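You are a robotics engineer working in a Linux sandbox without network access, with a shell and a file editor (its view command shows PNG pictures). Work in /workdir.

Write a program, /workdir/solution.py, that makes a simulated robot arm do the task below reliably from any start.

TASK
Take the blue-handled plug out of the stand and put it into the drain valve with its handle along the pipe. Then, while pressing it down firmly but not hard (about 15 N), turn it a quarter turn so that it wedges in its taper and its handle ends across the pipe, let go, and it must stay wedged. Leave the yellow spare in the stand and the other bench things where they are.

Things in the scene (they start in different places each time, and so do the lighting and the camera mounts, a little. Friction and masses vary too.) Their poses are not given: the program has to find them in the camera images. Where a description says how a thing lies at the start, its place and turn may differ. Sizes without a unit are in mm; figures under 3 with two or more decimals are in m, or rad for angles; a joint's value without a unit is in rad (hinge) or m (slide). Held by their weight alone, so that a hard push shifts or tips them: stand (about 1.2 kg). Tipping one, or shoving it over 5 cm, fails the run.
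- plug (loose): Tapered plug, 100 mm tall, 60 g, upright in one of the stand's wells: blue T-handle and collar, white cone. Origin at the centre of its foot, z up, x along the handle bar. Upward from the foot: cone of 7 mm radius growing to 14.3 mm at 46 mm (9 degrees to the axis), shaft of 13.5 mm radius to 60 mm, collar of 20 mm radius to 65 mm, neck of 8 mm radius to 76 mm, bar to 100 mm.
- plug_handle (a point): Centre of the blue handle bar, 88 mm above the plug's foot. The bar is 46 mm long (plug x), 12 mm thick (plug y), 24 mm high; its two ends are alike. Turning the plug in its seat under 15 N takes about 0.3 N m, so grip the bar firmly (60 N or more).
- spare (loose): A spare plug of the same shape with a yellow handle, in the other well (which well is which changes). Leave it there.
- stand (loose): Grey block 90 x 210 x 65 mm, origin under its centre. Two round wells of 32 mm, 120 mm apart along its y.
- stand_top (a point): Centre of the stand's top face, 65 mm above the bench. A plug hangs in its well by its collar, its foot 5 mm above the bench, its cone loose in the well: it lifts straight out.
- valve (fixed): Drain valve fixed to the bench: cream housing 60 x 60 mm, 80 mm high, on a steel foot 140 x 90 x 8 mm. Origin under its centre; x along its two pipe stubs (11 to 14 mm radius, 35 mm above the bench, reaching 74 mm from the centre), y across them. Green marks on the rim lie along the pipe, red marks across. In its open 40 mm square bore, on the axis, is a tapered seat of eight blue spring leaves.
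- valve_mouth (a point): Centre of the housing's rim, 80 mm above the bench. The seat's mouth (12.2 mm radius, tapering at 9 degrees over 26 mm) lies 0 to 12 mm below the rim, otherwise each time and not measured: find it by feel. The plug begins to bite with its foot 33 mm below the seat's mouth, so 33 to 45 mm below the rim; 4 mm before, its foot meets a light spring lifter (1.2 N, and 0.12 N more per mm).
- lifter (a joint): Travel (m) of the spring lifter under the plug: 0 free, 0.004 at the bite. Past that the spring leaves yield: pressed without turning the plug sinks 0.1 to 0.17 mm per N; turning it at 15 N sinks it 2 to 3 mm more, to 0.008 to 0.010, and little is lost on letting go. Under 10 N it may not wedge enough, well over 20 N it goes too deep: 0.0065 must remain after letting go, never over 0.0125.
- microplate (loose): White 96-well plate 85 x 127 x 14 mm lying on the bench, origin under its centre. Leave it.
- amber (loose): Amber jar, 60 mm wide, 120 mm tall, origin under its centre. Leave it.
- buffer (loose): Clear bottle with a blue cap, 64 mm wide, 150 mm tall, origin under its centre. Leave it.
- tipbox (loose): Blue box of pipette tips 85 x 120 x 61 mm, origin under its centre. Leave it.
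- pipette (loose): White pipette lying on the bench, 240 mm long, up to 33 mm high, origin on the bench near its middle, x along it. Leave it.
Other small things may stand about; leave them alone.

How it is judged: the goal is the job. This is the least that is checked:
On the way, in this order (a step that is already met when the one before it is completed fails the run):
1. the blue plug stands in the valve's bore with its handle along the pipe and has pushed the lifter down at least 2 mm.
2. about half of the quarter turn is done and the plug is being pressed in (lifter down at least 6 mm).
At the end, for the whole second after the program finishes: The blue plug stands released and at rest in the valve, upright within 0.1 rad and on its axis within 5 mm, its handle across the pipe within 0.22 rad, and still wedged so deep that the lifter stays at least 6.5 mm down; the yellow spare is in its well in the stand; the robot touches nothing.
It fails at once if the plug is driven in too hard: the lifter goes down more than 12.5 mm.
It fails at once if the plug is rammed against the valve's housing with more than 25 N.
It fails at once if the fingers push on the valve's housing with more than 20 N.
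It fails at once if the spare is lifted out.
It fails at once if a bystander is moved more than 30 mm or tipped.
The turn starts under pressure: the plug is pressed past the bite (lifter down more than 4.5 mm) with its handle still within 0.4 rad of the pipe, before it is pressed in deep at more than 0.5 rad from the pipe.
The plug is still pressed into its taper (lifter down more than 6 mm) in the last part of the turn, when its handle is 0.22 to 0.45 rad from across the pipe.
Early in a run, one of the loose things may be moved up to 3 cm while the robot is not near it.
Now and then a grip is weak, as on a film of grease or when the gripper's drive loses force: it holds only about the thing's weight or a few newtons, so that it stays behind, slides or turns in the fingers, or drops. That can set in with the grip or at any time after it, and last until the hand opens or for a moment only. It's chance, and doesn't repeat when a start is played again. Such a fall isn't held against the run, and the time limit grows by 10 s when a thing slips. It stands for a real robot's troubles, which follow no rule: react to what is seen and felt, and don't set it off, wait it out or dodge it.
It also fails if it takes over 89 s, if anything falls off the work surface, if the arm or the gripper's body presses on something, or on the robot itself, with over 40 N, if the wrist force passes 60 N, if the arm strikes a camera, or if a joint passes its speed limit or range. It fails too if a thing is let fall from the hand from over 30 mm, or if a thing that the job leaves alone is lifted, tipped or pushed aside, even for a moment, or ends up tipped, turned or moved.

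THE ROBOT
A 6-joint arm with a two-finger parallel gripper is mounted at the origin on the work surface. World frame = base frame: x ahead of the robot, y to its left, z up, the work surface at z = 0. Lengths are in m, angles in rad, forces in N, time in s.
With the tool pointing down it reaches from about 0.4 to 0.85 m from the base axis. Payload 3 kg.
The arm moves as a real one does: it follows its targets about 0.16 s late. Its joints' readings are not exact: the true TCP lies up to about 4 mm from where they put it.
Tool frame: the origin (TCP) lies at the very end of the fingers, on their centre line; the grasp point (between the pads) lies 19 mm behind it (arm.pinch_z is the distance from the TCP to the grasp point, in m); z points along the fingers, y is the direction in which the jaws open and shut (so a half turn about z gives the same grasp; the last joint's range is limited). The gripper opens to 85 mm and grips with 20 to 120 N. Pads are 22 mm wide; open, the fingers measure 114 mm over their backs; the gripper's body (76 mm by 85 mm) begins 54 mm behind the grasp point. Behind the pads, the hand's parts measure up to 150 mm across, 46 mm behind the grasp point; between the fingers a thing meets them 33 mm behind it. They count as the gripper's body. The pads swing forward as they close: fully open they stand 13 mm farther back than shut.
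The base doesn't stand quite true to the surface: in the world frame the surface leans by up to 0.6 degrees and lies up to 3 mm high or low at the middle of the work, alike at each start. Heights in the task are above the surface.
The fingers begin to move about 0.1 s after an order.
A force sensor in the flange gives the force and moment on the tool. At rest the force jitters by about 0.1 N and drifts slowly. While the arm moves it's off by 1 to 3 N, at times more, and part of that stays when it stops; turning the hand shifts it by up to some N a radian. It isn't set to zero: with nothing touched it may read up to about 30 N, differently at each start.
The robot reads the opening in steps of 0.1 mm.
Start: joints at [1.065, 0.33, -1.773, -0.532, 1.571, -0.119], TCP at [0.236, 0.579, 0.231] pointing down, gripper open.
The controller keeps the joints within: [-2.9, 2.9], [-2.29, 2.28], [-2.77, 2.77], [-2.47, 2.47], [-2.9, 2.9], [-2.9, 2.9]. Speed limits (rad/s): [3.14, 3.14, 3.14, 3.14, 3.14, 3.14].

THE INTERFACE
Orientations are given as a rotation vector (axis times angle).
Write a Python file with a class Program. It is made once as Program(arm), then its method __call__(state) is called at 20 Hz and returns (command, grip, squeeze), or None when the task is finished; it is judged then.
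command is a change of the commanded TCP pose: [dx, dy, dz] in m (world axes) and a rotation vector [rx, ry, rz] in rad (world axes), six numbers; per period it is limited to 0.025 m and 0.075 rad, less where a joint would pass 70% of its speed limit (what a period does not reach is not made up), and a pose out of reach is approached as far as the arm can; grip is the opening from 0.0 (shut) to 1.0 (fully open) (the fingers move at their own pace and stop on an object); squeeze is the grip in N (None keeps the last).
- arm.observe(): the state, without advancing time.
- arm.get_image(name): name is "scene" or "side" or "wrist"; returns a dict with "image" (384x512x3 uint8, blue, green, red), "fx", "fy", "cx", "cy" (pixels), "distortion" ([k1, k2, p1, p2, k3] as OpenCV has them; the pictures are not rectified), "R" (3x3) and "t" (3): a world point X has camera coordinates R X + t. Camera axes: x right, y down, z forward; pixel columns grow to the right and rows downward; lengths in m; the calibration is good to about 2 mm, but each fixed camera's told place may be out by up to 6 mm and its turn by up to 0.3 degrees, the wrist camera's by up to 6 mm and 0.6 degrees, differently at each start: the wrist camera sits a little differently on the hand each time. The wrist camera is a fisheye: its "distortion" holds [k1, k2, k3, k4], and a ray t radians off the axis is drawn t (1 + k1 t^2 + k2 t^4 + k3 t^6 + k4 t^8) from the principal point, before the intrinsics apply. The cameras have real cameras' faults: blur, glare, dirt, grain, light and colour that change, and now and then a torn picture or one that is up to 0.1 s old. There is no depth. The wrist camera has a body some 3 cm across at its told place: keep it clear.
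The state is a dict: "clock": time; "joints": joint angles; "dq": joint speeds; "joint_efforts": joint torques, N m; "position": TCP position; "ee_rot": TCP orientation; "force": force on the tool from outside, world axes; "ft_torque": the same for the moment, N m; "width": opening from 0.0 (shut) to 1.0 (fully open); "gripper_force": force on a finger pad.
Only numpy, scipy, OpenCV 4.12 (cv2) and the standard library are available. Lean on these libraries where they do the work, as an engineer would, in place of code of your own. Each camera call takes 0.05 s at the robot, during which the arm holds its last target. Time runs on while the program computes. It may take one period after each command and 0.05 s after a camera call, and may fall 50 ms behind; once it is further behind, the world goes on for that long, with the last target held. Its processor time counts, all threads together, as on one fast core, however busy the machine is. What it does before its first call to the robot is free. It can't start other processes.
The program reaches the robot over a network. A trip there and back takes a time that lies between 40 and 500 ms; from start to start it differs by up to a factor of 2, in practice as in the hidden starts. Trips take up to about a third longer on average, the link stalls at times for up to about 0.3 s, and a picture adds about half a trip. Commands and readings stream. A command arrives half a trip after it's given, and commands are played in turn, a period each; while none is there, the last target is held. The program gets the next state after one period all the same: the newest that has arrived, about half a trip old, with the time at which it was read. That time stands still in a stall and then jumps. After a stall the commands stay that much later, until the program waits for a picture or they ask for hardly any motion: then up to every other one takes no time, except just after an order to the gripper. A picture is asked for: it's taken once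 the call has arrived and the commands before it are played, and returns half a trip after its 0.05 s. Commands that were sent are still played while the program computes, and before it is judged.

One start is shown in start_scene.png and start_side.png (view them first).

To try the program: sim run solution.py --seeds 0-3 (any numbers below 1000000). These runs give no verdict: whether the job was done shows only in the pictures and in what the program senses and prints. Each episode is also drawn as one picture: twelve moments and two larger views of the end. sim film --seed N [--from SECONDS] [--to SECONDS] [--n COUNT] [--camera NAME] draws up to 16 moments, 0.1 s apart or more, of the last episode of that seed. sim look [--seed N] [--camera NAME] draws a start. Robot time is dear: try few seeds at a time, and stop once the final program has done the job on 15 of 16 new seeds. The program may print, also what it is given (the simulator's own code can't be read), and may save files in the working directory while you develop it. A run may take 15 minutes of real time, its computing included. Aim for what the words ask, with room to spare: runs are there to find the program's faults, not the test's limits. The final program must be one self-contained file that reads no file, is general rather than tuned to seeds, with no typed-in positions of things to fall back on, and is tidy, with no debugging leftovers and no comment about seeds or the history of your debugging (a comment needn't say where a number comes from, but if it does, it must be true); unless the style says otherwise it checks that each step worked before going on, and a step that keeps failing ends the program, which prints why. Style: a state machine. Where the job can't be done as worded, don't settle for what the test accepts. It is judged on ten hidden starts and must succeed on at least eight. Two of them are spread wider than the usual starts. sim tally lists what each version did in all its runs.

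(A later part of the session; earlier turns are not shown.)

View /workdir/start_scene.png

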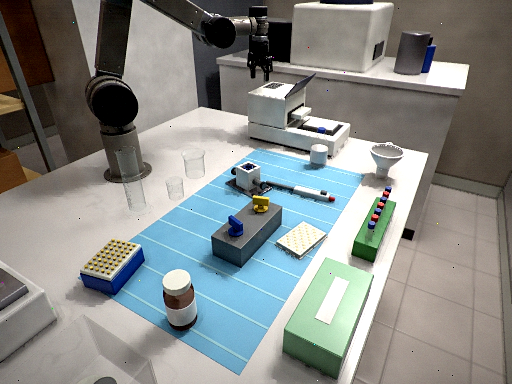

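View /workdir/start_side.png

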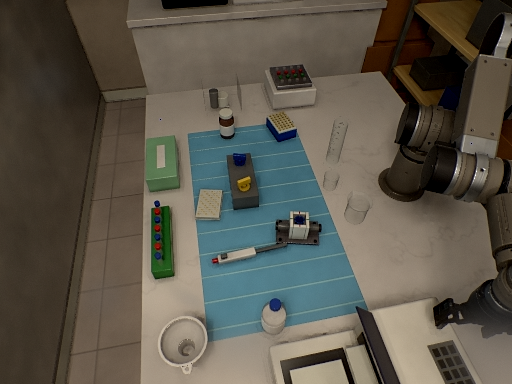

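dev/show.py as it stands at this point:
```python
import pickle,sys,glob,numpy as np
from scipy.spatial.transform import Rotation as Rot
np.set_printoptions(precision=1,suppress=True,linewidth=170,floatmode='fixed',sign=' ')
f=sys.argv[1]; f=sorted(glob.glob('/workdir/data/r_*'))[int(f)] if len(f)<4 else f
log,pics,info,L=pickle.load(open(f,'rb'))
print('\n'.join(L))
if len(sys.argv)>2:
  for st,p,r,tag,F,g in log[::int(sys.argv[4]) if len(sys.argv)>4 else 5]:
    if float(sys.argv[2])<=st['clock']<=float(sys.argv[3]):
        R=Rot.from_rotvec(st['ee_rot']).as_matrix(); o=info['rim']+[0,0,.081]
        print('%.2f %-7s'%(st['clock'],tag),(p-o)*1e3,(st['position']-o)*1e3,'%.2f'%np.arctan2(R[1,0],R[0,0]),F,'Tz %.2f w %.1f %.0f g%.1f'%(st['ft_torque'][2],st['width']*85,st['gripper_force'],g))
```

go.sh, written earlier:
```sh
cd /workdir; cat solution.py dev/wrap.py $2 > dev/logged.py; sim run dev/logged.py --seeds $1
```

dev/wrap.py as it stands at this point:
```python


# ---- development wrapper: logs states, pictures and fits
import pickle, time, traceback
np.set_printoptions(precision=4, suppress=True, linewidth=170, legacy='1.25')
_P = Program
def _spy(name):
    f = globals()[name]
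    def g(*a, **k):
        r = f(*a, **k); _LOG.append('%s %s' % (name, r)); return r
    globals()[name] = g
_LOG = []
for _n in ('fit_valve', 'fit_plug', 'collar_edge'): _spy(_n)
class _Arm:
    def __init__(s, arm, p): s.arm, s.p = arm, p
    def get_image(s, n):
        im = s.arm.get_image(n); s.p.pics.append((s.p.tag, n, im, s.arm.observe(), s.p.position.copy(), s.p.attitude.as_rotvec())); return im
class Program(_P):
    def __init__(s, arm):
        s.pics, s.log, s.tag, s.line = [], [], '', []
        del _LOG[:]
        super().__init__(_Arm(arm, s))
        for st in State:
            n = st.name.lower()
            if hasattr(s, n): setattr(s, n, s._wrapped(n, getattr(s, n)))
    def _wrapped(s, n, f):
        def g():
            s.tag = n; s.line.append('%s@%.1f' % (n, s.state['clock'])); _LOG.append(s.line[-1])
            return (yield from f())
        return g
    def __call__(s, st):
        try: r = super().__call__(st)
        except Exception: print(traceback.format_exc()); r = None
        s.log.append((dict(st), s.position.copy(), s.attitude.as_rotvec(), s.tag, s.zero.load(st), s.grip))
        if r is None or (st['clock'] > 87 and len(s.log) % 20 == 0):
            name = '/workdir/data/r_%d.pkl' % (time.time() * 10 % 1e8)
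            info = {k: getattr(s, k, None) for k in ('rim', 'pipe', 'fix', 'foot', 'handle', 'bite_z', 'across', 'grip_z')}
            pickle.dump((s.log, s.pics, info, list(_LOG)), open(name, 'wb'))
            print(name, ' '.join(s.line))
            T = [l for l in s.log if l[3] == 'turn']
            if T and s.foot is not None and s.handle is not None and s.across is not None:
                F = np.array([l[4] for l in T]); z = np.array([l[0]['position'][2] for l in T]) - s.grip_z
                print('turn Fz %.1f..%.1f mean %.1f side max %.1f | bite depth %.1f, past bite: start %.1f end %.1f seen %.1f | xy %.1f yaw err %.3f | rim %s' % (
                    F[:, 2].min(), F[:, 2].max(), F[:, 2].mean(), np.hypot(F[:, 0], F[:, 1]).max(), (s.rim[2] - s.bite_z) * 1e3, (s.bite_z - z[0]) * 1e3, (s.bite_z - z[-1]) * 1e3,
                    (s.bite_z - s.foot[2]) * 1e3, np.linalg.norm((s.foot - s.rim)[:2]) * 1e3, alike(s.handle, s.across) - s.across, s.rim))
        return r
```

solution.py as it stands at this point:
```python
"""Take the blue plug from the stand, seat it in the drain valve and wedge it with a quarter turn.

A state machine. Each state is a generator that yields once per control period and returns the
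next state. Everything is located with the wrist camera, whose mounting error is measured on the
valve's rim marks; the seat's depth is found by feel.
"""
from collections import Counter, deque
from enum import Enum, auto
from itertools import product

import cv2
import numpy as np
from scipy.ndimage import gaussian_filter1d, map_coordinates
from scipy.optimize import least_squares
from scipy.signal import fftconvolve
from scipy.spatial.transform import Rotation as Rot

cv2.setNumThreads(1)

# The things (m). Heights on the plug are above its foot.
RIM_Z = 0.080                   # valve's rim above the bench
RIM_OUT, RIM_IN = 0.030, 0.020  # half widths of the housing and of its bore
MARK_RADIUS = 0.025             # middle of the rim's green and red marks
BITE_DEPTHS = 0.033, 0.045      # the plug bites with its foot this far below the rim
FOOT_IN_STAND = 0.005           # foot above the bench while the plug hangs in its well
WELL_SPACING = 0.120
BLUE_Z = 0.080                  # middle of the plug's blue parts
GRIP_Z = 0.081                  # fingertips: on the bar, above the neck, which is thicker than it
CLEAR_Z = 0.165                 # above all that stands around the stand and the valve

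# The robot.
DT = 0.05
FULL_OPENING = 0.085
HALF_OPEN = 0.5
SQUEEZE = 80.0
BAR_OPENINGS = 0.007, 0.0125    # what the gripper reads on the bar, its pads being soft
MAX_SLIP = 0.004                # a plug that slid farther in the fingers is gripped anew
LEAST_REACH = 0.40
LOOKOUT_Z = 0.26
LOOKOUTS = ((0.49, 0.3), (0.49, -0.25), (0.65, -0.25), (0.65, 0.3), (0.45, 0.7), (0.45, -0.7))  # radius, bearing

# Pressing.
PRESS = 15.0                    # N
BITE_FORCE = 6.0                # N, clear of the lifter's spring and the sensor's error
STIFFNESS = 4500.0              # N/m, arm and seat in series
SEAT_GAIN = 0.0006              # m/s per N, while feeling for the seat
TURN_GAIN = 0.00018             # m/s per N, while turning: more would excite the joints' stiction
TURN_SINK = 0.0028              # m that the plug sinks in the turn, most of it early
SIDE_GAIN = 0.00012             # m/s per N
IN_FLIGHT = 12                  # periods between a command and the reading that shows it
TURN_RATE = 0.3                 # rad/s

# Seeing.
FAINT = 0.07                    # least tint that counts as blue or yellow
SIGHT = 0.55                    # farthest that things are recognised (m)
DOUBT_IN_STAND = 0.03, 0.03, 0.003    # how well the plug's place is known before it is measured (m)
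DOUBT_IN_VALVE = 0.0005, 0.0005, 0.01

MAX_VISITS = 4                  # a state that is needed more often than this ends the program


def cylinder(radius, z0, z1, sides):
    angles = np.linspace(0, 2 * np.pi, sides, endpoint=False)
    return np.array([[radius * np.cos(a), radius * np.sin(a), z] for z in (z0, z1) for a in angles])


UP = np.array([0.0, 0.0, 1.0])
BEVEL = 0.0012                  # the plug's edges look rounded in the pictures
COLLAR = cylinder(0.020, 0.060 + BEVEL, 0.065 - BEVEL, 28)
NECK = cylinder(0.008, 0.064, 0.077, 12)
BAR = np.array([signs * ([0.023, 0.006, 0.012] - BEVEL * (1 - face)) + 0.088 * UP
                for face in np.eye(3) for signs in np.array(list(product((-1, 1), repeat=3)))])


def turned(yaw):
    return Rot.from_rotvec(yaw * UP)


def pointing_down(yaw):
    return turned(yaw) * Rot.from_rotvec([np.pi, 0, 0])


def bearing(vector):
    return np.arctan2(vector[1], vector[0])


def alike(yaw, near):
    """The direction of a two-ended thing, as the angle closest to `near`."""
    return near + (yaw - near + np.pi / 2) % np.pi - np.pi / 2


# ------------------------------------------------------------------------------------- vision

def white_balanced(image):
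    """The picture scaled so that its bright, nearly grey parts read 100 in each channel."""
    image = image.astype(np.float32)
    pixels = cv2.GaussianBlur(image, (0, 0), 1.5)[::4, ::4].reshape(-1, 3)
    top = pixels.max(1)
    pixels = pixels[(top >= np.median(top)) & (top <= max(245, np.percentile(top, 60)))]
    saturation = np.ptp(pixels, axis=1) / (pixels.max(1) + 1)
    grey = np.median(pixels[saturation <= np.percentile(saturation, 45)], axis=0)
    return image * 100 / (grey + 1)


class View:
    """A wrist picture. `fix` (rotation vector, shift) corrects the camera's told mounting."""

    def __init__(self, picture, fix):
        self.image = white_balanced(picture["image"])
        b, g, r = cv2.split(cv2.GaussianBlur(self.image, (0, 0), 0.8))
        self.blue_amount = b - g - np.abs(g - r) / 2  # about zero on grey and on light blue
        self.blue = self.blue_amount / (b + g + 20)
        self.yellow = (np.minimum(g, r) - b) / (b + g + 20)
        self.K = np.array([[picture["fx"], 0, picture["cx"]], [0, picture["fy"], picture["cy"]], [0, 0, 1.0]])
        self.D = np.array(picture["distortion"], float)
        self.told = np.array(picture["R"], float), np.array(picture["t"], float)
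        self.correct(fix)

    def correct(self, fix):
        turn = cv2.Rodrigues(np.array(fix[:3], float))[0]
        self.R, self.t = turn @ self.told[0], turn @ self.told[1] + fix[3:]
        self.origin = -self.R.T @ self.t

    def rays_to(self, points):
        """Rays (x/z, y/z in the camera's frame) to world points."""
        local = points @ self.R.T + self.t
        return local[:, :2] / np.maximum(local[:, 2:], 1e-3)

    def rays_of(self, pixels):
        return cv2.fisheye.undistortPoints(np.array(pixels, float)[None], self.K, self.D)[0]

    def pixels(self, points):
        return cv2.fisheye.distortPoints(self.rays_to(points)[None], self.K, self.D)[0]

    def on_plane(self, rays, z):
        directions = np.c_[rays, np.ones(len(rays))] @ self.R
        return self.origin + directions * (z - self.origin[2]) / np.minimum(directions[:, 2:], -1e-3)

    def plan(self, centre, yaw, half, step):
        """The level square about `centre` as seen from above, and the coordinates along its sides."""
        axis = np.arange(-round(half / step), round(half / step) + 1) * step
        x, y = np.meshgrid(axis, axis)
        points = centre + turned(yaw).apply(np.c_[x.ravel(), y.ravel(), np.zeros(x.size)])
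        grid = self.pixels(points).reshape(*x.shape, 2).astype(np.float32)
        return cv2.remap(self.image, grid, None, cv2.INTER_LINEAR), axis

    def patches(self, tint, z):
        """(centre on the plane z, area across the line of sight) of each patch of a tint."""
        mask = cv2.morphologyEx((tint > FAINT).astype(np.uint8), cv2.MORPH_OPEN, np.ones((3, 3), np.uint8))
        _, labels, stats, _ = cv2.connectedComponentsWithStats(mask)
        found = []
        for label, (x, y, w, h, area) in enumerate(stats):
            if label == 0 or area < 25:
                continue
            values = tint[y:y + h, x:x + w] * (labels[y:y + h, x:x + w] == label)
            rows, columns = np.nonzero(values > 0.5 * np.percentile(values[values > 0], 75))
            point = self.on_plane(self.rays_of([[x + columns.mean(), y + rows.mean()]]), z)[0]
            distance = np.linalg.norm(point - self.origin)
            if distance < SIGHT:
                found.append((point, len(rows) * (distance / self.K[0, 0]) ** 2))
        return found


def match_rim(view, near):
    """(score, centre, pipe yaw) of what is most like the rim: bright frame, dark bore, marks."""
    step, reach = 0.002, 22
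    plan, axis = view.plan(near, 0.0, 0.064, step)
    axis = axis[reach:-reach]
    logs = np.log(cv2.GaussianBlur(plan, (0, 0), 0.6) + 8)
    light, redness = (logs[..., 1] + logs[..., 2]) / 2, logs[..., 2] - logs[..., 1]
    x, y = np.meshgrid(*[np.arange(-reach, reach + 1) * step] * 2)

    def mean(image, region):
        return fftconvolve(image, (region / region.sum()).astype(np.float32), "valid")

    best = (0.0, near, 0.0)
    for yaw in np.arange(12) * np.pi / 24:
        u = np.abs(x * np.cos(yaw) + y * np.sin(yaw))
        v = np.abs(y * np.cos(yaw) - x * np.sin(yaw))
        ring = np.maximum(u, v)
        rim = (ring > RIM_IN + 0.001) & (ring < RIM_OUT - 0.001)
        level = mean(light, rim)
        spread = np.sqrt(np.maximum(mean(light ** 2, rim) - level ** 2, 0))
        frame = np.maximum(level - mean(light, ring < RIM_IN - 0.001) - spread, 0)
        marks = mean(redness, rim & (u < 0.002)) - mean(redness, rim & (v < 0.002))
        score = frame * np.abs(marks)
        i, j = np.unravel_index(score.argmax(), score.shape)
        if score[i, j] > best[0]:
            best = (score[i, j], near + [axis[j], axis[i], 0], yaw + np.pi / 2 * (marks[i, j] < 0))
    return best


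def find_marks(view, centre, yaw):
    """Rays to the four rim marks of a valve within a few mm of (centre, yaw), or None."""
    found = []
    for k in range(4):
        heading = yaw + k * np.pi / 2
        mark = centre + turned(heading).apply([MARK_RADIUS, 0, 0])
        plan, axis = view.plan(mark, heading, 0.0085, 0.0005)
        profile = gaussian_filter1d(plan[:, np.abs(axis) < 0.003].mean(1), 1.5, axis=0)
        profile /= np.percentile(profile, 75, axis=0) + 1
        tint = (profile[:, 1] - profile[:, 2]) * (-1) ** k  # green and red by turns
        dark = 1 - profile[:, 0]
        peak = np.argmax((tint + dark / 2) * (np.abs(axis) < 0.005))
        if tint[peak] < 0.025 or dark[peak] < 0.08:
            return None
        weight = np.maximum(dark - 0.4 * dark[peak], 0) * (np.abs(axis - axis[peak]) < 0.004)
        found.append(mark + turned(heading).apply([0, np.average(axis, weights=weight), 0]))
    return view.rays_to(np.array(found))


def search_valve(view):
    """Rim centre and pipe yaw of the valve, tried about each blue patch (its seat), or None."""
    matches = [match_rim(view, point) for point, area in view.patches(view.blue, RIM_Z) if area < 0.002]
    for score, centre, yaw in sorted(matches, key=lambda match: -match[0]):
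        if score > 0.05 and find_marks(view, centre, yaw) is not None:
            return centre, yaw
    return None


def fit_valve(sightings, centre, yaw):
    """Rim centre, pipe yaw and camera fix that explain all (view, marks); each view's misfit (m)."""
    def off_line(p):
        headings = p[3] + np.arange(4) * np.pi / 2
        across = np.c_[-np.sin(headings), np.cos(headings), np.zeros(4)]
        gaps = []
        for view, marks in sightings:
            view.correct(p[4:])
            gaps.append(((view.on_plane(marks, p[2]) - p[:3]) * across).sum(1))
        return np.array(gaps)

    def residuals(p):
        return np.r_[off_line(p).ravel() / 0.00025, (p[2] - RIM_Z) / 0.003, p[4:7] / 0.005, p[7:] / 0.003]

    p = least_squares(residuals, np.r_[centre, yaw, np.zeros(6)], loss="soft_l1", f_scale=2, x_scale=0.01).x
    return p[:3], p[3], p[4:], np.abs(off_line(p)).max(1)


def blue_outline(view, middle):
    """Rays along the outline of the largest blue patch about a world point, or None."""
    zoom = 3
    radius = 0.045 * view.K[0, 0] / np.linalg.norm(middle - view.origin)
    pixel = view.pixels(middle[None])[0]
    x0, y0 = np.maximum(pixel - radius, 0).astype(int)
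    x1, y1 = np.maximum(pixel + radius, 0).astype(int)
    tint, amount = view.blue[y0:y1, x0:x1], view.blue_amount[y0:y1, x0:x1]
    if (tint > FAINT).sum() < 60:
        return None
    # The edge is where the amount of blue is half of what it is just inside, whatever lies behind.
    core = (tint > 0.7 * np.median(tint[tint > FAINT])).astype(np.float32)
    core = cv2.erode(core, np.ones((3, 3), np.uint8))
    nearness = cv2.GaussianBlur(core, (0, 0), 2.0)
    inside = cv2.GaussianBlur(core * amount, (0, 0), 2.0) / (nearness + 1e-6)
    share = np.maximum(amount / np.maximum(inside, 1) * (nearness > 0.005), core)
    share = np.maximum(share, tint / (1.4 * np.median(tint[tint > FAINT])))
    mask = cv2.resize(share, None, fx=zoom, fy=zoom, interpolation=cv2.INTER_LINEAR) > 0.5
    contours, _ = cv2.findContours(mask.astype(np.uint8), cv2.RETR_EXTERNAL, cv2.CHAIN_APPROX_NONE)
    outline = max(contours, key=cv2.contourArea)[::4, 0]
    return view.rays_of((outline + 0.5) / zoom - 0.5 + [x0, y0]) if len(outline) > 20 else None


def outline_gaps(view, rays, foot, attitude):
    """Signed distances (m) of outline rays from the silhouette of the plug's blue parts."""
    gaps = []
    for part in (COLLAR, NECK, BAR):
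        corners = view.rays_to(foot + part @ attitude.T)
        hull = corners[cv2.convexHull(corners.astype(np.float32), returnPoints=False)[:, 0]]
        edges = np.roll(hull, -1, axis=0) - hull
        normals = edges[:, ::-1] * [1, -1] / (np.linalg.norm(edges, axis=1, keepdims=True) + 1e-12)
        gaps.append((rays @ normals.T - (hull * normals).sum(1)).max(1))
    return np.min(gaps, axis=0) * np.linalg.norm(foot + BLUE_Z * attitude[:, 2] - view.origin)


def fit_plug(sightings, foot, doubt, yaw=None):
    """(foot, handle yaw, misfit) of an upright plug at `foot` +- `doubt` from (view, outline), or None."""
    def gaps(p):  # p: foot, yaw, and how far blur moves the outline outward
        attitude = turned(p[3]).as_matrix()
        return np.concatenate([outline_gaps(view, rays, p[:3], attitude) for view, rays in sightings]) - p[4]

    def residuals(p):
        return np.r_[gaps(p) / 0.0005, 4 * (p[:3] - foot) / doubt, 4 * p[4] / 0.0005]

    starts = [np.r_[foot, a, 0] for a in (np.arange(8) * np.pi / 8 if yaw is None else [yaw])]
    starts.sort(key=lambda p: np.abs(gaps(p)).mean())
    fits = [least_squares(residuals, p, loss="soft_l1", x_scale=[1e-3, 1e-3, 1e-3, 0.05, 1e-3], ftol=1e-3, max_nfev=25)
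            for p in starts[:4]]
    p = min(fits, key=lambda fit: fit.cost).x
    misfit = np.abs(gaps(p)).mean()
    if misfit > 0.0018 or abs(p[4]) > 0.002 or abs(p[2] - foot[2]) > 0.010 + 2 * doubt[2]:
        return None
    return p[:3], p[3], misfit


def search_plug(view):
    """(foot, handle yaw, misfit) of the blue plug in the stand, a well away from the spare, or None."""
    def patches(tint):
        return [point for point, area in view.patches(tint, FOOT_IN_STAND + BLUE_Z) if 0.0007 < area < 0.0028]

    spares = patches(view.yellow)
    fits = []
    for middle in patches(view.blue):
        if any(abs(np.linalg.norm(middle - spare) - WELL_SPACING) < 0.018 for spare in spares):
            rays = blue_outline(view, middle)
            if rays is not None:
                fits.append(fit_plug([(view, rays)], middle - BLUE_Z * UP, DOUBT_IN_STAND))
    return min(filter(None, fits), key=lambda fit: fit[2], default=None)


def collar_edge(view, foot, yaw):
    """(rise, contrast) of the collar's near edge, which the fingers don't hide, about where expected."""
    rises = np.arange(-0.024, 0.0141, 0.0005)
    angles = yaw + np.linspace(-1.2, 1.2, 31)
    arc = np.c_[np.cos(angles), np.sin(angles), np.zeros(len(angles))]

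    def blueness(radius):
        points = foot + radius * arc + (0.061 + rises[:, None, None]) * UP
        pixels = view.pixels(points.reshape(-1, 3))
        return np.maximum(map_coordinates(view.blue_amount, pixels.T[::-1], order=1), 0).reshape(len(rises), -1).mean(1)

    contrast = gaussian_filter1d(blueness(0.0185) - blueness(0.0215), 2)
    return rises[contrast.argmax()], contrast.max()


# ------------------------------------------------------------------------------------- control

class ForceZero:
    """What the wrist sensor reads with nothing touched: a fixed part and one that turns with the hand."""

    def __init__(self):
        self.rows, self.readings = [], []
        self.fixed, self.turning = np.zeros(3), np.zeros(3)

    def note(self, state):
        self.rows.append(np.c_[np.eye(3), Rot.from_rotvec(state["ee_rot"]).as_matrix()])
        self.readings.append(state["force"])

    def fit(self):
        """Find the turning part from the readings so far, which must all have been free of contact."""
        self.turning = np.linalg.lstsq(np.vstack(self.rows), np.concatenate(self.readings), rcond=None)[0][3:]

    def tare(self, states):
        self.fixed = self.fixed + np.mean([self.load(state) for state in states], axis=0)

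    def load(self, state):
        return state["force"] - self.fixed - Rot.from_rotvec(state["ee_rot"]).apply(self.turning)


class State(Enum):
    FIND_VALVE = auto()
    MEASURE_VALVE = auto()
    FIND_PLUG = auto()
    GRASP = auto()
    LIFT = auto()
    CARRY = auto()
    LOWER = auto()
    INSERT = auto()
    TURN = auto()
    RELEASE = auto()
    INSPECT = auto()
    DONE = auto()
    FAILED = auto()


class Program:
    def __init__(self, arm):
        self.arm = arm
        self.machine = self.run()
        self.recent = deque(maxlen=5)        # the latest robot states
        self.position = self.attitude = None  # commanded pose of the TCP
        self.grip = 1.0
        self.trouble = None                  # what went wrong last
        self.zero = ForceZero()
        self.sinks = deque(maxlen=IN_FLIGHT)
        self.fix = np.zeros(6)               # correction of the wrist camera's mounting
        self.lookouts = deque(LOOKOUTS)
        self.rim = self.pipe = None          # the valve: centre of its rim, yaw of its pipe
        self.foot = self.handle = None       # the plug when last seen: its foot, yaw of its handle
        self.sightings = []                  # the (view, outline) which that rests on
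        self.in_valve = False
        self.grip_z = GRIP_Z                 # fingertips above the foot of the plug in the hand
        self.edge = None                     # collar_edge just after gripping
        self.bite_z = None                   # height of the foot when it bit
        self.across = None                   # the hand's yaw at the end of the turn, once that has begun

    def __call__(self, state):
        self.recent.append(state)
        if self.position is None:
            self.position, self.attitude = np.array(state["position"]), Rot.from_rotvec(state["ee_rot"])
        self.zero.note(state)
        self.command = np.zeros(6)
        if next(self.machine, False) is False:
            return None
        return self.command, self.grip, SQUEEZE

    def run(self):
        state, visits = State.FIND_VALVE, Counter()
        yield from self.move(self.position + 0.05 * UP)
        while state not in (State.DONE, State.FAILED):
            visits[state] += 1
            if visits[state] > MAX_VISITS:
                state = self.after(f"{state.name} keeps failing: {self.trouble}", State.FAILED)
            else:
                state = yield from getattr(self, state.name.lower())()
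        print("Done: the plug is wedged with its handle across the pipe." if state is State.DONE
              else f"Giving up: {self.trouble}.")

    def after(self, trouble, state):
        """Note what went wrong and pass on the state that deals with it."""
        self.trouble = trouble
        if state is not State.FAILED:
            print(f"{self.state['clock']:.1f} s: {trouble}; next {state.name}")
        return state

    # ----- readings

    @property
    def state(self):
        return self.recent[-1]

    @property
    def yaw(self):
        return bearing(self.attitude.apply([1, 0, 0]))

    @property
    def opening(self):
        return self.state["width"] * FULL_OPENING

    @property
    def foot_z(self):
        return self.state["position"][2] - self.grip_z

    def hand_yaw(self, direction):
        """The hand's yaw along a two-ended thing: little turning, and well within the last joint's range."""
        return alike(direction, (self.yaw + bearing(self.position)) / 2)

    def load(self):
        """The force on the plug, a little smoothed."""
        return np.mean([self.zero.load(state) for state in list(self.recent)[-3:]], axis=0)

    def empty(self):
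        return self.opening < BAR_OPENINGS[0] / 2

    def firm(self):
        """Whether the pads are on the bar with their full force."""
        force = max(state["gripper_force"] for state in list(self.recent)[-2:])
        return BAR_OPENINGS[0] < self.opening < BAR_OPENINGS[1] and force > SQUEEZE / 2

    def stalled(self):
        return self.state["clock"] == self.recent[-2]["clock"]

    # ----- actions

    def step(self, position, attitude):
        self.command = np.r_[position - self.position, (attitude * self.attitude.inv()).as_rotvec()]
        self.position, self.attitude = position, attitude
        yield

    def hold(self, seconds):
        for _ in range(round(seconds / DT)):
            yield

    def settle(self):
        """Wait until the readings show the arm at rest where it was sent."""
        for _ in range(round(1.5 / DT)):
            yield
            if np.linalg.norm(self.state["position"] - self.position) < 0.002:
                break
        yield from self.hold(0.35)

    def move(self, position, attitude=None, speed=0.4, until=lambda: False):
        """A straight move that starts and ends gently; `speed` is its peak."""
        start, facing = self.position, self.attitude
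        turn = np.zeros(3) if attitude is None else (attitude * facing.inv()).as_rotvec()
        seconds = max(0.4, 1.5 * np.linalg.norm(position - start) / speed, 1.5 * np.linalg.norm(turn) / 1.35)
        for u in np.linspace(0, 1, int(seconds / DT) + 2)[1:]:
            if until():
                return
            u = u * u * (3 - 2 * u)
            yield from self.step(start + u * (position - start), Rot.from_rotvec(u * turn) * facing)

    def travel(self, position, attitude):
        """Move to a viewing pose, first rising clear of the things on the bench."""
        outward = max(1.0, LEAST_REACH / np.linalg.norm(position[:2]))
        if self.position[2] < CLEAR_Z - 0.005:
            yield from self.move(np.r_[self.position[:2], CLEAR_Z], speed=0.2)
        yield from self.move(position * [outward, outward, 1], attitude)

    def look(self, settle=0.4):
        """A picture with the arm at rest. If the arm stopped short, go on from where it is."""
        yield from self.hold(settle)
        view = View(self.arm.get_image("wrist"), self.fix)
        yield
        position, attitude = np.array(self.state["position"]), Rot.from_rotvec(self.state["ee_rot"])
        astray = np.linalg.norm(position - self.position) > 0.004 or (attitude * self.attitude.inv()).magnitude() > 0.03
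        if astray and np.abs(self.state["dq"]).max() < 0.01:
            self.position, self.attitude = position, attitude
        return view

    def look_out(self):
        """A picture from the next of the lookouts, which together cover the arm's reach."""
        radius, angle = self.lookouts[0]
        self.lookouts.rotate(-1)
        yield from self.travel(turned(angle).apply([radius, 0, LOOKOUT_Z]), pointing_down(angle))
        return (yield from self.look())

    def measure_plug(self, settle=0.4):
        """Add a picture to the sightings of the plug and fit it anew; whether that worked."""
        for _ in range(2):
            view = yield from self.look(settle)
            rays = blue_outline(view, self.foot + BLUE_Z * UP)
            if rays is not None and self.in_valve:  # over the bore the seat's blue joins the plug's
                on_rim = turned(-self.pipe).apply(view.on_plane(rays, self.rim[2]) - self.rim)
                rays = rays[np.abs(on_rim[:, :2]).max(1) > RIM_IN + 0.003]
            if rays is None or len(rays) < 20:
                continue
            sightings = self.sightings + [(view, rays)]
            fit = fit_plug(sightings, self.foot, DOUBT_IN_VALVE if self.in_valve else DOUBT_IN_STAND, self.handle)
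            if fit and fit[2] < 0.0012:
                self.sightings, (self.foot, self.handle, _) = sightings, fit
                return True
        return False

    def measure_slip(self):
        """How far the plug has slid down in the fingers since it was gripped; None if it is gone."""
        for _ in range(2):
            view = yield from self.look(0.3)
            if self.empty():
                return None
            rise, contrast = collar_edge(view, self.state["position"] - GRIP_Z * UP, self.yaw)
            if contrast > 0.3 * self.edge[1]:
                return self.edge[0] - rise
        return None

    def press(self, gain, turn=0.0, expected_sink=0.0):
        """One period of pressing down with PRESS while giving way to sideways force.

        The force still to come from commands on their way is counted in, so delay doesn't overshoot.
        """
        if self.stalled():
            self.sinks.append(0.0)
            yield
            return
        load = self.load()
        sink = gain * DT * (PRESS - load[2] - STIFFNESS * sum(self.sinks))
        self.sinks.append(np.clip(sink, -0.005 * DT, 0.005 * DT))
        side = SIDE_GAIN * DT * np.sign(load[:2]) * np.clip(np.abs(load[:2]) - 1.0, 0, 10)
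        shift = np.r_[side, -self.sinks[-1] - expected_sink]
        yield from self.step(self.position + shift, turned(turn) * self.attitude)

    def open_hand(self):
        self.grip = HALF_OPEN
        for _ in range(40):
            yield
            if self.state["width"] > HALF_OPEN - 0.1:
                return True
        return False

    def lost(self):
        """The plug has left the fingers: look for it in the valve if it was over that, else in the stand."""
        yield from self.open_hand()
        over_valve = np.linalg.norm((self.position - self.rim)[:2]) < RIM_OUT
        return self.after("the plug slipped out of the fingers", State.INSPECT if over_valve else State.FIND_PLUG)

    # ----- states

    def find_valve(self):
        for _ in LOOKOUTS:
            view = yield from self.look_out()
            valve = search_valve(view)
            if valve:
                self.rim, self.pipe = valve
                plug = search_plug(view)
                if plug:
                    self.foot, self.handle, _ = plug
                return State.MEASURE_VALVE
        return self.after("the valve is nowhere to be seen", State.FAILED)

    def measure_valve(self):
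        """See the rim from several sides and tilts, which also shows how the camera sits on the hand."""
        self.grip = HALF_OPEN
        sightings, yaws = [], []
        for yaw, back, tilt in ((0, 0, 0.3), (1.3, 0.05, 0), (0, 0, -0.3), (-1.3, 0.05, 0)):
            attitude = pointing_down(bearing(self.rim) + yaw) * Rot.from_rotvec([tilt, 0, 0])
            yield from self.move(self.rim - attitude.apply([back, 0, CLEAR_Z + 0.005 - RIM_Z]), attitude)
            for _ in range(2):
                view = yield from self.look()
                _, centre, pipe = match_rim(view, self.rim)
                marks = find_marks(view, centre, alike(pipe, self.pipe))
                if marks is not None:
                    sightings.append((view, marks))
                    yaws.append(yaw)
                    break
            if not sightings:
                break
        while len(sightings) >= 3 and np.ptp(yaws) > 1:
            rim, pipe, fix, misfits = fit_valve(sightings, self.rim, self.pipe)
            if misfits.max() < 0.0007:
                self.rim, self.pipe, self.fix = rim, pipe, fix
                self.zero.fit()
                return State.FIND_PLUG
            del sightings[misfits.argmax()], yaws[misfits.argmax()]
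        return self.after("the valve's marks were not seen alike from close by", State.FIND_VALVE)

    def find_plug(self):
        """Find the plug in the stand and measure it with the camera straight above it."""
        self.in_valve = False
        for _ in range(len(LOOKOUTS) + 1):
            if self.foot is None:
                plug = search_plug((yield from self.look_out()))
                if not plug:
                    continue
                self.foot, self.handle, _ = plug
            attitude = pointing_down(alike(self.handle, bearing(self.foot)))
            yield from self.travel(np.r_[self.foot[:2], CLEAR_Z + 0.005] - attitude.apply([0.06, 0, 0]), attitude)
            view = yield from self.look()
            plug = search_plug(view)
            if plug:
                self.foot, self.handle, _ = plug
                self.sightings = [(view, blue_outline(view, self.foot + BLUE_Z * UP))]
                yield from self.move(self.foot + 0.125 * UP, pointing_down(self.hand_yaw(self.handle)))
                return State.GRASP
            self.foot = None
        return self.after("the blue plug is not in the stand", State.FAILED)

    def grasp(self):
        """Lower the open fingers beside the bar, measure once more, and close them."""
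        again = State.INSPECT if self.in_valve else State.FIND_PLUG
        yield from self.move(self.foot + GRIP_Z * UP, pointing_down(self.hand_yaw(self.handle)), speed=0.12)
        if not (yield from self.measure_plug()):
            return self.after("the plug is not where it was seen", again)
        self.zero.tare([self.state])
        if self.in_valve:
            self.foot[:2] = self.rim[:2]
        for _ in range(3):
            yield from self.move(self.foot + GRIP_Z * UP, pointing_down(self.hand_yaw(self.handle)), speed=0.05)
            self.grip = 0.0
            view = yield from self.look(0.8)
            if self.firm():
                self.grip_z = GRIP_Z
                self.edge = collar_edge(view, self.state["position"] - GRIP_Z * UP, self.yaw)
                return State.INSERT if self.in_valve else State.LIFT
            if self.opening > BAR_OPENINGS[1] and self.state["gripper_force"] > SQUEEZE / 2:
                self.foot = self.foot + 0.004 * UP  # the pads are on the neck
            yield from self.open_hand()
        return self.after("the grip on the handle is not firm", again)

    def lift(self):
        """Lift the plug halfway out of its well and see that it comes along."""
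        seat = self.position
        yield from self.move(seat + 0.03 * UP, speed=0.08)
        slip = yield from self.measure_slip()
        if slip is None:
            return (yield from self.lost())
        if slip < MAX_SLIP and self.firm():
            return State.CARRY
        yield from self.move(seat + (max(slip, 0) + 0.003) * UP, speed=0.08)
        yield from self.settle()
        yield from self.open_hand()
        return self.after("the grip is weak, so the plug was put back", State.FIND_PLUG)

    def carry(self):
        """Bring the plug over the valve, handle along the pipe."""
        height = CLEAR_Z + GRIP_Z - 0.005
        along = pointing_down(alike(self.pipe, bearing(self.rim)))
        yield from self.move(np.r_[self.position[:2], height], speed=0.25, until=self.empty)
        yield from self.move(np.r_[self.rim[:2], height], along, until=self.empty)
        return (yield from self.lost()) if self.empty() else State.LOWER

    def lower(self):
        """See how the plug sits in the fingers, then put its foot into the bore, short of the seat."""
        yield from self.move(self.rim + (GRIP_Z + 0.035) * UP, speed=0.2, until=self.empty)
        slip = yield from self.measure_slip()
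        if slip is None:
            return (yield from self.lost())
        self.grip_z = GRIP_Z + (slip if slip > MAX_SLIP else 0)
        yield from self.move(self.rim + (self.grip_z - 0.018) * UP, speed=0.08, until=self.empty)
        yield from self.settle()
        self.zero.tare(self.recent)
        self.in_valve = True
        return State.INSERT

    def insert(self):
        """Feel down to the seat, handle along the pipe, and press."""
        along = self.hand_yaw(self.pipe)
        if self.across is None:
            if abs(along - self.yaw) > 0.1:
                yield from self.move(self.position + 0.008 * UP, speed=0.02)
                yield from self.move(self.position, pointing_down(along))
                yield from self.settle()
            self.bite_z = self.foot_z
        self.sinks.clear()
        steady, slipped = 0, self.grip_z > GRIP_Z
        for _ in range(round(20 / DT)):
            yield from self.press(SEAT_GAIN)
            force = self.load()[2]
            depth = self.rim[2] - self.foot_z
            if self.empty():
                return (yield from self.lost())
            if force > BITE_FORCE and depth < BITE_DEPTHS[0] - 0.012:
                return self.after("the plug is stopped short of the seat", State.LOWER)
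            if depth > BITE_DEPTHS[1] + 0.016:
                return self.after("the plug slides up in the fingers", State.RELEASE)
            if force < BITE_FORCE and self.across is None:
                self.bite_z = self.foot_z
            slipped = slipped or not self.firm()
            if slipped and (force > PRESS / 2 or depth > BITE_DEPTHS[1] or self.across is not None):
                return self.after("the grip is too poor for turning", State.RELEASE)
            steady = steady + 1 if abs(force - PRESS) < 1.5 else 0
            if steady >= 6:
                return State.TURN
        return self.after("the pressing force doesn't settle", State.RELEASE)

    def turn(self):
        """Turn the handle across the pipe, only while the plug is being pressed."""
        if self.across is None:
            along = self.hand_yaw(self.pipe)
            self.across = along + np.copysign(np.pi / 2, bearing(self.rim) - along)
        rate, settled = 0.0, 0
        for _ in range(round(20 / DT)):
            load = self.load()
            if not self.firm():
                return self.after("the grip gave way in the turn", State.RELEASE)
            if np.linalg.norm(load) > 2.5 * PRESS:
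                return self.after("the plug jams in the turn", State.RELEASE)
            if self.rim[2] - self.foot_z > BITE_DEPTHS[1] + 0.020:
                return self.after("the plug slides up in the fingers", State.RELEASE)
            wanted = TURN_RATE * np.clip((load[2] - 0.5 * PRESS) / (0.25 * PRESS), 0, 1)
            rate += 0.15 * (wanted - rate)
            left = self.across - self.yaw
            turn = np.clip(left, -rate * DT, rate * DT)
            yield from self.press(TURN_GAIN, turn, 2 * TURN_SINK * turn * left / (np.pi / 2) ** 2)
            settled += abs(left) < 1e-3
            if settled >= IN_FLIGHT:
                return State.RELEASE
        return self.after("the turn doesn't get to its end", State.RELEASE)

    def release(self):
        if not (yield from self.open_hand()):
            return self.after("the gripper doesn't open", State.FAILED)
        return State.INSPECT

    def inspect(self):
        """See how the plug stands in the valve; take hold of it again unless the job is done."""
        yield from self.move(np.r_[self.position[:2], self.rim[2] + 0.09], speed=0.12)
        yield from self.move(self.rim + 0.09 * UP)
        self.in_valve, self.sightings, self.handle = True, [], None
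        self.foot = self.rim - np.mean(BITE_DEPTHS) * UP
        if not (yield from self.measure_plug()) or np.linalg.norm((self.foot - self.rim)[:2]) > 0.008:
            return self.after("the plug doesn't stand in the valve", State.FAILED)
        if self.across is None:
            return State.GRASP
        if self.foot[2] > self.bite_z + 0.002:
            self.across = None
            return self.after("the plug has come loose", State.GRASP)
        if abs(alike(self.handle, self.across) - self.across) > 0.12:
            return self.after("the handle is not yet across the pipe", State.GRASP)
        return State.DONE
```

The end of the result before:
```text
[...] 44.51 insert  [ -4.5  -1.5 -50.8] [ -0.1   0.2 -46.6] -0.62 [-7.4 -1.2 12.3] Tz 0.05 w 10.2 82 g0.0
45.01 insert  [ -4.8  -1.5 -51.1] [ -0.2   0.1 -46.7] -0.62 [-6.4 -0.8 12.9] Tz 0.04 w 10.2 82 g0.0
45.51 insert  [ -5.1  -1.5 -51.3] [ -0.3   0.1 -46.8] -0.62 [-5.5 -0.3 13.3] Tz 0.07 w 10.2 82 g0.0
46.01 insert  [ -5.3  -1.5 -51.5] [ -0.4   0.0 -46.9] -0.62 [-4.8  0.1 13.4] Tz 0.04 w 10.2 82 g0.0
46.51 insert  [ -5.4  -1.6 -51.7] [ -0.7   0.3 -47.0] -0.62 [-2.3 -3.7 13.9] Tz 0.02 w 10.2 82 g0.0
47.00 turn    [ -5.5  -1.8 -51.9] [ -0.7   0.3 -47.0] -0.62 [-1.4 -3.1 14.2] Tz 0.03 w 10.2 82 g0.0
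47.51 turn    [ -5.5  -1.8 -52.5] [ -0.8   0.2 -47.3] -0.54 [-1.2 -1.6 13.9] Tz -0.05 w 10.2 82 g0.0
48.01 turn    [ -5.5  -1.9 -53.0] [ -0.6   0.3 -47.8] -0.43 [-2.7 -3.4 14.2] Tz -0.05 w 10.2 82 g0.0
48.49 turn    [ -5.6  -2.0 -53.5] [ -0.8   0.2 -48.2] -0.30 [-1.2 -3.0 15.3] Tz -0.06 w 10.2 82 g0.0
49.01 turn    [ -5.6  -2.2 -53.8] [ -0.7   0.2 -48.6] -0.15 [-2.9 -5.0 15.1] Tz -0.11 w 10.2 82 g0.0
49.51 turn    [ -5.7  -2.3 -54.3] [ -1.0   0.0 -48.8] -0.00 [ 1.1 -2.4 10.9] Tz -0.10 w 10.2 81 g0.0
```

```bash
cd /workdir; python3 - <<'E'
s=open('solution.py').read()
def rep(a,b,n=1):
    global s
    assert s.count(a)==n,(a,s.count(a))
    s=s.replace(a,b)
rep('''        self.sinks.append(np.clip(sink, -0.005 * DT, 0.005 * DT))
''','''        leaning = self.state["position"][2] - self.position[2] > 0.001  # else stiction holds the load
        self.sinks.append(np.clip(sink, -PRESS_SPEED * DT * leaning, PRESS_SPEED * DT))
''')
rep("SIDE_GAIN = 0.00012 ","PRESS_SPEED = 0.005             # m/s at most\nSIDE_GAIN = 0.00012 ")
rep("if abs(force - PRESS) < 1.5 else 0","if PRESS - 1.5 < force < PRESS + 6 else 0")
rep("(load[2] - 0.5 * PRESS) / (0.25 * PRESS)","(load[2] - 0.6 * PRESS) / (0.25 * PRESS)")
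# plug record
rep("from collections import Counter, deque\n","from collections import Counter, deque, namedtuple\n")
rep('''def fit_plug(sightings, foot, doubt, yaw=None):
    """(foot, handle yaw, misfit) of an upright plug at `foot` +- `doubt` from (view, outline), or None."""''','''Plug = namedtuple("Plug", "foot yaw misfit sightings")


def fit_plug(sightings, foot, doubt, yaw=None):
    """The upright plug at `foot` +- `doubt` that explains all (view, outline), or None."""''')
rep("    return p[:3], p[3], misfit\n","    return Plug(p[:3], p[3], misfit, sightings)\n")
a=s.index("def search_plug"); b=s.index("def collar_edge")
s=s[:a]+'''def search_plug(view, rim, last=None):
    """The blue plug in the stand: a well away from the spare, or near where it `last` was. Or None."""
    def patches(tint):
        return [point for point, area in view.patches(tint, FOOT_IN_STAND + BLUE_Z)
                if 0.0007 < area < 0.0028 and np.linalg.norm(point - rim) > 2 * RIM_OUT]

    spares = patches(view.yellow)
    plugs = []
    for middle in patches(view.blue):
        foot = middle - BLUE_Z * UP
        paired = any(abs(np.linalg.norm(middle - spare) - WELL_SPACING) < 0.018 for spare in spares)
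        if paired or (last and np.linalg.norm(foot - last.foot) < 0.045):
            rays = blue_outline(view, middle)
            if rays is not None:
                plugs.append(fit_plug([(view, rays)], foot, DOUBT_IN_STAND))
    return min(filter(None, plugs), key=lambda plug: plug.misfit, default=None)


'''+s[b:]
rep('''        self.foot = self.handle = None       # the plug when last seen: its foot, yaw of its handle
        self.sightings = []                  # the (view, outline) which that rests on
''','''        self.plug = None                     # the plug as last seen
''')
a=s.index("    def measure_plug"); b=s.index("    def measure_slip")
s=s[:a]+'''    def measure_plug(self):
        """Add a picture to the sightings of the plug and fit it anew; whether that worked."""
        for _ in range(3):
            view = yield from self.look()
            rays = blue_outline(view, self.plug.foot + BLUE_Z * UP)
            if rays is not None and self.in_valve:  # over the bore the seat's blue joins the plug's
                on_rim = turned(-self.pipe).apply(view.on_plane(rays, self.rim[2]) - self.rim)
                rays = rays[np.abs(on_rim[:, :2]).max(1) > RIM_IN + 0.003]
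            if rays is None or len(rays) < 20:
                continue
            doubt = DOUBT_IN_VALVE if self.in_valve else DOUBT_IN_STAND
            plug = fit_plug(self.plug.sightings + [(view, rays)], self.plug.foot, doubt, self.plug.yaw)
            if plug and plug.misfit < 0.0012:
                self.plug = plug
                return True
        return False

'''+s[b:]
rep('''                plug = search_plug(view)
                if plug:
                    self.foot, self.handle, _ = plug
                return State.MEASURE_VALVE''','''                self.plug = search_plug(view, self.rim)
                return State.MEASURE_VALVE''')
a=s.index("            if self.foot is None:"); b=s.index('        return self.after("the blue plug is not in')
s=s[:a]+'''            self.plug = self.plug or search_plug((yield from self.look_out()), self.rim)
            if not self.plug:
                continue
            foot = self.plug.foot
            attitude = pointing_down(alike(self.plug.yaw, bearing(foot)))
            yield from self.travel(np.r_[foot[:2], CLEAR_Z + 0.005] - attitude.apply([0.06, 0, 0]), attitude)
            self.plug = search_plug((yield from self.look()), self.rim, self.plug)
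            if self.plug:
                yield from self.move(self.plug.foot + 0.125 * UP, pointing_down(self.hand_yaw(self.plug.yaw)))
                return State.GRASP
'''+s[b:]
rep("        yield from self.move(self.foot + GRIP_Z * UP, pointing_down(self.hand_yaw(self.handle)), speed=0.12)","        yield from self.move(self.plug.foot + GRIP_Z * UP, pointing_down(self.hand_yaw(self.plug.yaw)), speed=0.12)")
rep('''        if self.in_valve:
            self.foot[:2] = self.rim[:2]
        for _ in range(3):
            yield from self.move(self.foot + GRIP_Z * UP, pointing_down(self.hand_yaw(self.handle)), speed=0.05)
''','''        place = np.r_[(self.rim if self.in_valve else self.plug.foot)[:2], self.plug.foot[2] + GRIP_Z]
        for _ in range(3):
            yield from self.move(place, pointing_down(self.hand_yaw(self.plug.yaw)), speed=0.05)
''')
rep("self.foot = self.foot + 0.004 * UP","place = place + 0.004 * UP")
a=s.index("        self.in_valve, self.sightings, self.handle = True")
s=s[:a]+'''        self.in_valve = True
        self.plug = Plug(self.rim - np.mean(BITE_DEPTHS) * UP, None, None, [])
        if not (yield from self.measure_plug()) or np.linalg.norm((self.plug.foot - self.rim)[:2]) > 0.005:
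            return self.after("the plug doesn't stand in the valve", State.FAILED)
        if self.across is None:
            return State.GRASP
        if self.plug.foot[2] > self.bite_z + 0.002:
            self.across = None
            return self.after("the plug has come loose", State.GRASP)
        if abs(alike(self.plug.yaw, self.across) - self.across) > 0.12:
            return self.after("the handle is not yet across the pipe", State.GRASP)
        return State.DONE
'''
open('solution.py','w').write(s)
s=open('dev/wrap.py').read()
s=s.replace("_LOG.append('%s %s' % (name, r))","_LOG.append('%s %s' % (name, r[:3] if name == 'fit_plug' and r else r))")
s=s.replace("            name = '/workdir","            s.foot, s.handle = s.plug[:2] if s.plug else (None, None)\n            name = '/workdir")
s=s.replace("'/workdir/data/r_%d.pkl' % (time.time() * 10 % 1e8)","'/workdir/data/r_%d.pkl' % (time.time() * 10 % 1e8)")
open('dev/wrap.py','w').write(s)
E
cat > dev/f2.py <<'E'


_Q = Program
class Program(_Q):
    """fault: the first inspection believes that the plug has come loose"""
    def release(s):
        if len([l for l in s.line if l.startswith('release')]) == 1: s.bite_z -= 0.01
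        return (yield from super().release())
E
bash dev/go.sh 12 dev/f1.py;  python3 dev/show.py -1 37 60 10 | grep -E 'insert |turn '; bash dev/go.sh 14 dev/f2.py; python3 dev/show.py -1 38 60 10| grep -E 'insert |turn '
```

```text
seed 12: ran (56.71 s, 0.11 s of it while the program computed)
  peaks (forces smoothed over 0.04 s; joint_speed as a share of its limit): {'wrist_N': 19.77, 'joint_speed': 0.47}
  printed:
    31.1 s: the grip is too poor for turning; next RELEASE
    41.6 s: the grip gave way in the turn; next RELEASE
    43.9 s: the handle is not yet across the pipe; next GRASP
    Done: the plug is wedged with its handle across the pipe.
    /workdir/data/r_92208760.pkl find_valve@0.4 measure_valve@3.0 find_plug@11.2 grasp@14.8 lift@17.6 carry@18.8 lower@21.8 insert@24.5 release@31.1 inspect@31.6 grasp@33.4 insert@36.3 turn@37.6 release@41.6 inspect@42.0 grasp@43.9 insert@46.7 turn@47.0 release@53.0 inspect@53.4
    turn Fz 4.5..19.6 mean 12.5 side max 11.6 | bite depth 38.6, past bite: start 0.4 end 2.6 seen 2.7 | xy 0.3 yaw err 0.003 | rim [0.5694 0.3605 0.0814]
seed 12 drawn, picture: /workdir/pics/film_31_12.png
1 run
37.18 insert  [ -0.2  -0.2 -40.7] [  0.5   0.6 -38.7] -0.39 [-7.3 -5.3 12.4] Tz 0.20 w 10.2 80 g0.0
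37.68 turn    [ -0.6  -0.5 -40.6] [  0.4   0.6 -39.3] -0.39 [-6.3 -4.8 16.2] Tz 0.17 w 10.2 80 g0.0
38.18 turn    [ -0.9  -0.7 -40.9] [  0.1   0.4 -39.6] -0.36 [-4.0 -3.5 13.6] Tz 0.10 w 10.2 80 g0.0
38.68 turn    [ -1.0  -0.8 -41.6] [ -0.1   0.3 -39.9] -0.23 [-0.9 -1.6  9.5] Tz 0.01 w 10.2 79 g0.0
39.19 turn    [ -1.0  -0.8 -42.1] [ -0.2   0.2 -40.0] -0.13 [-0.5 -1.5  8.2] Tz -0.03 w 10.2 79 g0.0
39.68 turn    [ -1.0  -0.9 -42.6] [ -0.2   0.2 -40.0] -0.10 [-1.2 -2.2  8.4] Tz -0.04 w 10.2 79 g0.0
40.19 turn    [ -1.1  -1.0 -42.7] [  0.1   0.3 -40.1] -0.09 [-4.4 -4.5 15.0] Tz -0.05 w 10.2 80 g0.0
40.67 turn    [ -1.3  -1.2 -43.2] [ -0.1   0.2 -40.4] 0.01 [-2.1 -2.5 13.7] Tz -0.12 w 10.2 80 g0.0
41.18 turn    [ -1.3  -1.3 -43.7] [ -0.3   0.1 -40.6] 0.14 [ 0.0 -1.8 10.4] Tz -0.21 w 10.2 80 g0.0
46.88 insert  [ -0.0  -0.0 -40.9] [  0.2   0.2 -40.6] 0.27 [-2.6 -3.0 17.0] Tz -0.04 w 10.1 80 g0.0
47.39 turn    [ -0.1  -0.2 -41.0] [  0.3   0.2 -40.6] 0.27 [-2.5 -3.1 16.8] Tz -0.03 w 10.1 80 g0.0
47.89 turn    [ -0.2  -0.3 -41.3] [  0.2   0.2 -40.6] 0.35 [-1.7 -2.2 11.9] Tz -0.30 w 10.1 79 g0.0
48.38 turn    [ -0.2  -0.3 -41.8] [  0.2   0.1 -40.7] 0.48 [-1.0 -1.8 10.8] Tz -0.37 w 10.1 79 g0.0
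48.88 turn    [ -0.2  -0.4 -42.1] [  0.2   0.2 -40.7] 0.57 [-0.9 -1.8 10.8] Tz -0.40 w 10.1 79 g0.0
49.38 turn    [ -0.2  -0.4 -42.6] [  0.3   0.2 -40.6] 0.65 [-1.8 -1.9  8.0] Tz -0.42 w 10.1 79 g0.0
49.89 turn    [ -0.3  -0.5 -43.0] [  0.3   0.2 -40.5] 0.68 [-2.8 -2.8  7.5] Tz -0.41 w 10.1 79 g0.0
50.38 turn    [ -0.4  -0.6 -43.4] [  0.4   0.2 -40.6] 0.69 [-3.8 -2.9 13.9] Tz -0.40 w 10.1 80 g0.0
50.89 turn    [ -0.7  -0.8 -43.4] [  0.5   0.3 -40.6] 0.70 [-6.6 -4.6 14.9] Tz -0.43 w 10.1 80 g0.0
51.38 turn    [ -1.0  -1.0 -43.3] [  0.3   0.2 -40.9] 0.81 [-2.9 -2.7 17.0] Tz -0.49 w 10.1 80 g0.0
51.88 turn    [ -1.0  -1.1 -43.4] [  0.1   0.1 -41.1] 0.95 [-0.5 -1.6 15.1] Tz -0.54 w 10.1 80 g0.0
52.38 turn    [ -1.0  -1.1 -43.5] [  0.0   0.1 -41.2] 1.10 [-0.1 -1.0 12.9] Tz -0.58 w 10.1 80 g0.0
52.89 turn    [ -1.0  -1.1 -43.6] [ -0.0   0.1 -41.2] 1.18 [ 0.4 -0.7 12.4] Tz -0.57 w 10.1 79 g0.0
seed 14: ran (58.07 s, 0.17 s of it while the program computed)
  peaks (forces smoothed over 0.04 s; joint_speed as a share of its limit): {'wrist_N': 17.24, 'joint_speed': 0.55}
  printed:
    38.1 s: the plug has come loose; next GRASP
    Done: the plug is wedged with its handle across the pipe.
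    /workdir/data/r_92210286.pkl find_valve@0.4 measure_valve@3.0 find_plug@10.9 grasp@13.3 lift@16.2 carry@17.4 lower@19.3 insert@22.0 turn@29.5 release@35.9 inspect@36.3 grasp@38.1 insert@41.1 turn@47.1 release@54.3 inspect@54.8
    turn Fz 8.4..16.2 mean 13.5 side max 11.9 | bite depth 36.1, past bite: start 1.4 end 3.7 seen 4.0 | xy 0.2 yaw err 0.026 | rim [0.4601 0.2063 0.0818]
seed 14 drawn, picture: /workdir/pics/film_32_14.png
1 run
41.15 insert  [  0.0   0.0 -40.3] [  0.5  -0.1 -40.1] 1.30 [-5.1 -4.2  8.7] Tz -0.05 w 10.1 78 g0.0
41.65 insert  [  0.0   0.0 -32.9] [  0.2  -0.2 -40.0] 1.30 [ 3.0 -1.4  0.9] Tz -0.05 w 10.1 78 g0.0
42.14 insert  [  0.0   0.0 -32.9] [ -1.8  -0.8 -36.4] 1.27 [13.7  2.5 -1.2] Tz -0.02 w 10.1 79 g0.0
42.65 insert  [  0.0   0.0 -32.9] [ -1.7  -0.8 -36.1] 0.83 [ 12.5   2.3   3.4] Tz -0.04 w 10.1 80 g0.0
43.14 insert  [  0.0   0.0 -32.9] [ -1.7  -0.8 -36.1] 0.19 [ 10.8   4.6   2.8] Tz -0.08 w 10.1 80 g0.0
43.65 insert  [  0.0   0.0 -32.9] [ -1.7  -0.7 -36.1] -0.23 [ 10.6   4.5   3.7] Tz -0.04 w 9.9 80 g0.0
44.15 insert  [  0.0   0.0 -32.9] [ -1.7  -0.7 -36.1] -0.26 [ 10.5   4.7   3.8] Tz -0.04 w 9.9 80 g0.0
44.65 insert  [  0.0   0.0 -32.9] [ -1.7  -0.7 -36.1] -0.26 [ 10.5   4.9   3.8] Tz -0.05 w 9.9 80 g0.0
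45.15 insert  [  0.0   0.0 -32.9] [ -1.7  -0.7 -36.1] -0.26 [ 10.6   4.7   3.6] Tz -0.05 w 9.9 80 g0.0
45.64 insert  [  0.5   0.2 -34.6] [ -1.7  -0.7 -36.1] -0.26 [ 10.6   4.8   3.8] Tz -0.06 w 9.9 80 g0.0
46.15 insert  [  1.0   0.4 -35.8] [ -1.7  -0.4 -36.0] -0.26 [ 9.7  2.0 -1.4] Tz -0.09 w 9.9 79 g0.0
46.65 insert  [  1.4   0.4 -37.0] [ -0.9  -0.1 -36.7] -0.26 [  4.6   0.6  11.3] Tz -0.11 w 9.9 81 g0.0
47.15 turn    [  1.6   0.4 -37.1] [ -0.7  -0.1 -37.3] -0.26 [  3.7   0.1  14.7] Tz -0.11 w 9.9 82 g0.0
47.65 turn    [  1.8   0.4 -37.4] [ -0.8  -0.1 -37.6] -0.25 [  5.4   1.3  15.0] Tz -0.18 w 9.9 82 g0.0
48.15 turn    [  2.0   0.4 -38.0] [ -0.4  -0.0 -38.0] -0.14 [ 2.9 -0.4 11.1] Tz -0.24 w 9.9 81 g0.0
48.63 turn    [  2.1   0.4 -38.4] [ -0.2   0.0 -38.4] -0.02 [ 1.4 -1.5 14.0] Tz -0.26 w 9.9 81 g0.0
49.14 turn    [  2.1   0.4 -38.9] [ -0.1   0.0 -38.9] 0.12 [ 0.6 -2.3 13.9] Tz -0.29 w 9.9 81 g0.0
49.64 turn    [  2.1   0.2 -39.3] [  0.1   0.1 -39.1] 0.27 [-1.3 -3.8 14.0] Tz -0.33 w 9.9 81 g0.0
50.14 turn    [  2.0   0.1 -39.6] [  0.2   0.1 -39.4] 0.42 [-3.0 -4.5 14.1] Tz -0.32 w 9.9 81 g0.0
50.64 turn    [  1.9  -0.2 -40.0] [  0.3   0.2 -39.6] 0.57 [-3.6 -5.2 13.2] Tz -0.33 w 9.9 81 g0.0
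51.15 turn    [  1.7  -0.5 -40.3] [  0.5   0.2 -39.6] 0.72 [-4.7 -6.0 12.1] Tz -0.33 w 9.9 81 g0.0
51.65 turn    [  1.5  -0.8 -40.6] [  0.6   0.2 -39.7] 0.87 [-6.1 -6.9 10.6] Tz -0.32 w 9.9 81 g0.0
52.15 turn    [  1.1  -1.1 -41.0] [  0.8   0.3 -39.7] 0.98 [-8.1 -7.4  9.9] Tz -0.32 w 9.9 81 g0.0
52.65 turn    [  0.6  -1.5 -41.3] [  0.8   0.2 -39.6] 1.05 [-7.8 -6.4 11.9] Tz -0.29 w 9.9 81 g0.0
53.15 turn    [  0.3  -1.9 -41.5] [  0.6   0.1 -39.7] 1.10 [-5.3 -6.1 12.4] Tz -0.32 w 9.9 81 g0.0
53.65 turn    [  0.1  -2.2 -41.7] [  0.4   0.1 -39.7] 1.21 [-2.8 -5.2 11.8] Tz -0.29 w 9.9 81 g0.0
54.15 turn    [  0.0  -2.4 -41.8] [  0.3   0.1 -39.8] 1.30 [-1.3 -4.3 12.3] Tz -0.28 w 9.9 81 g0.0
```

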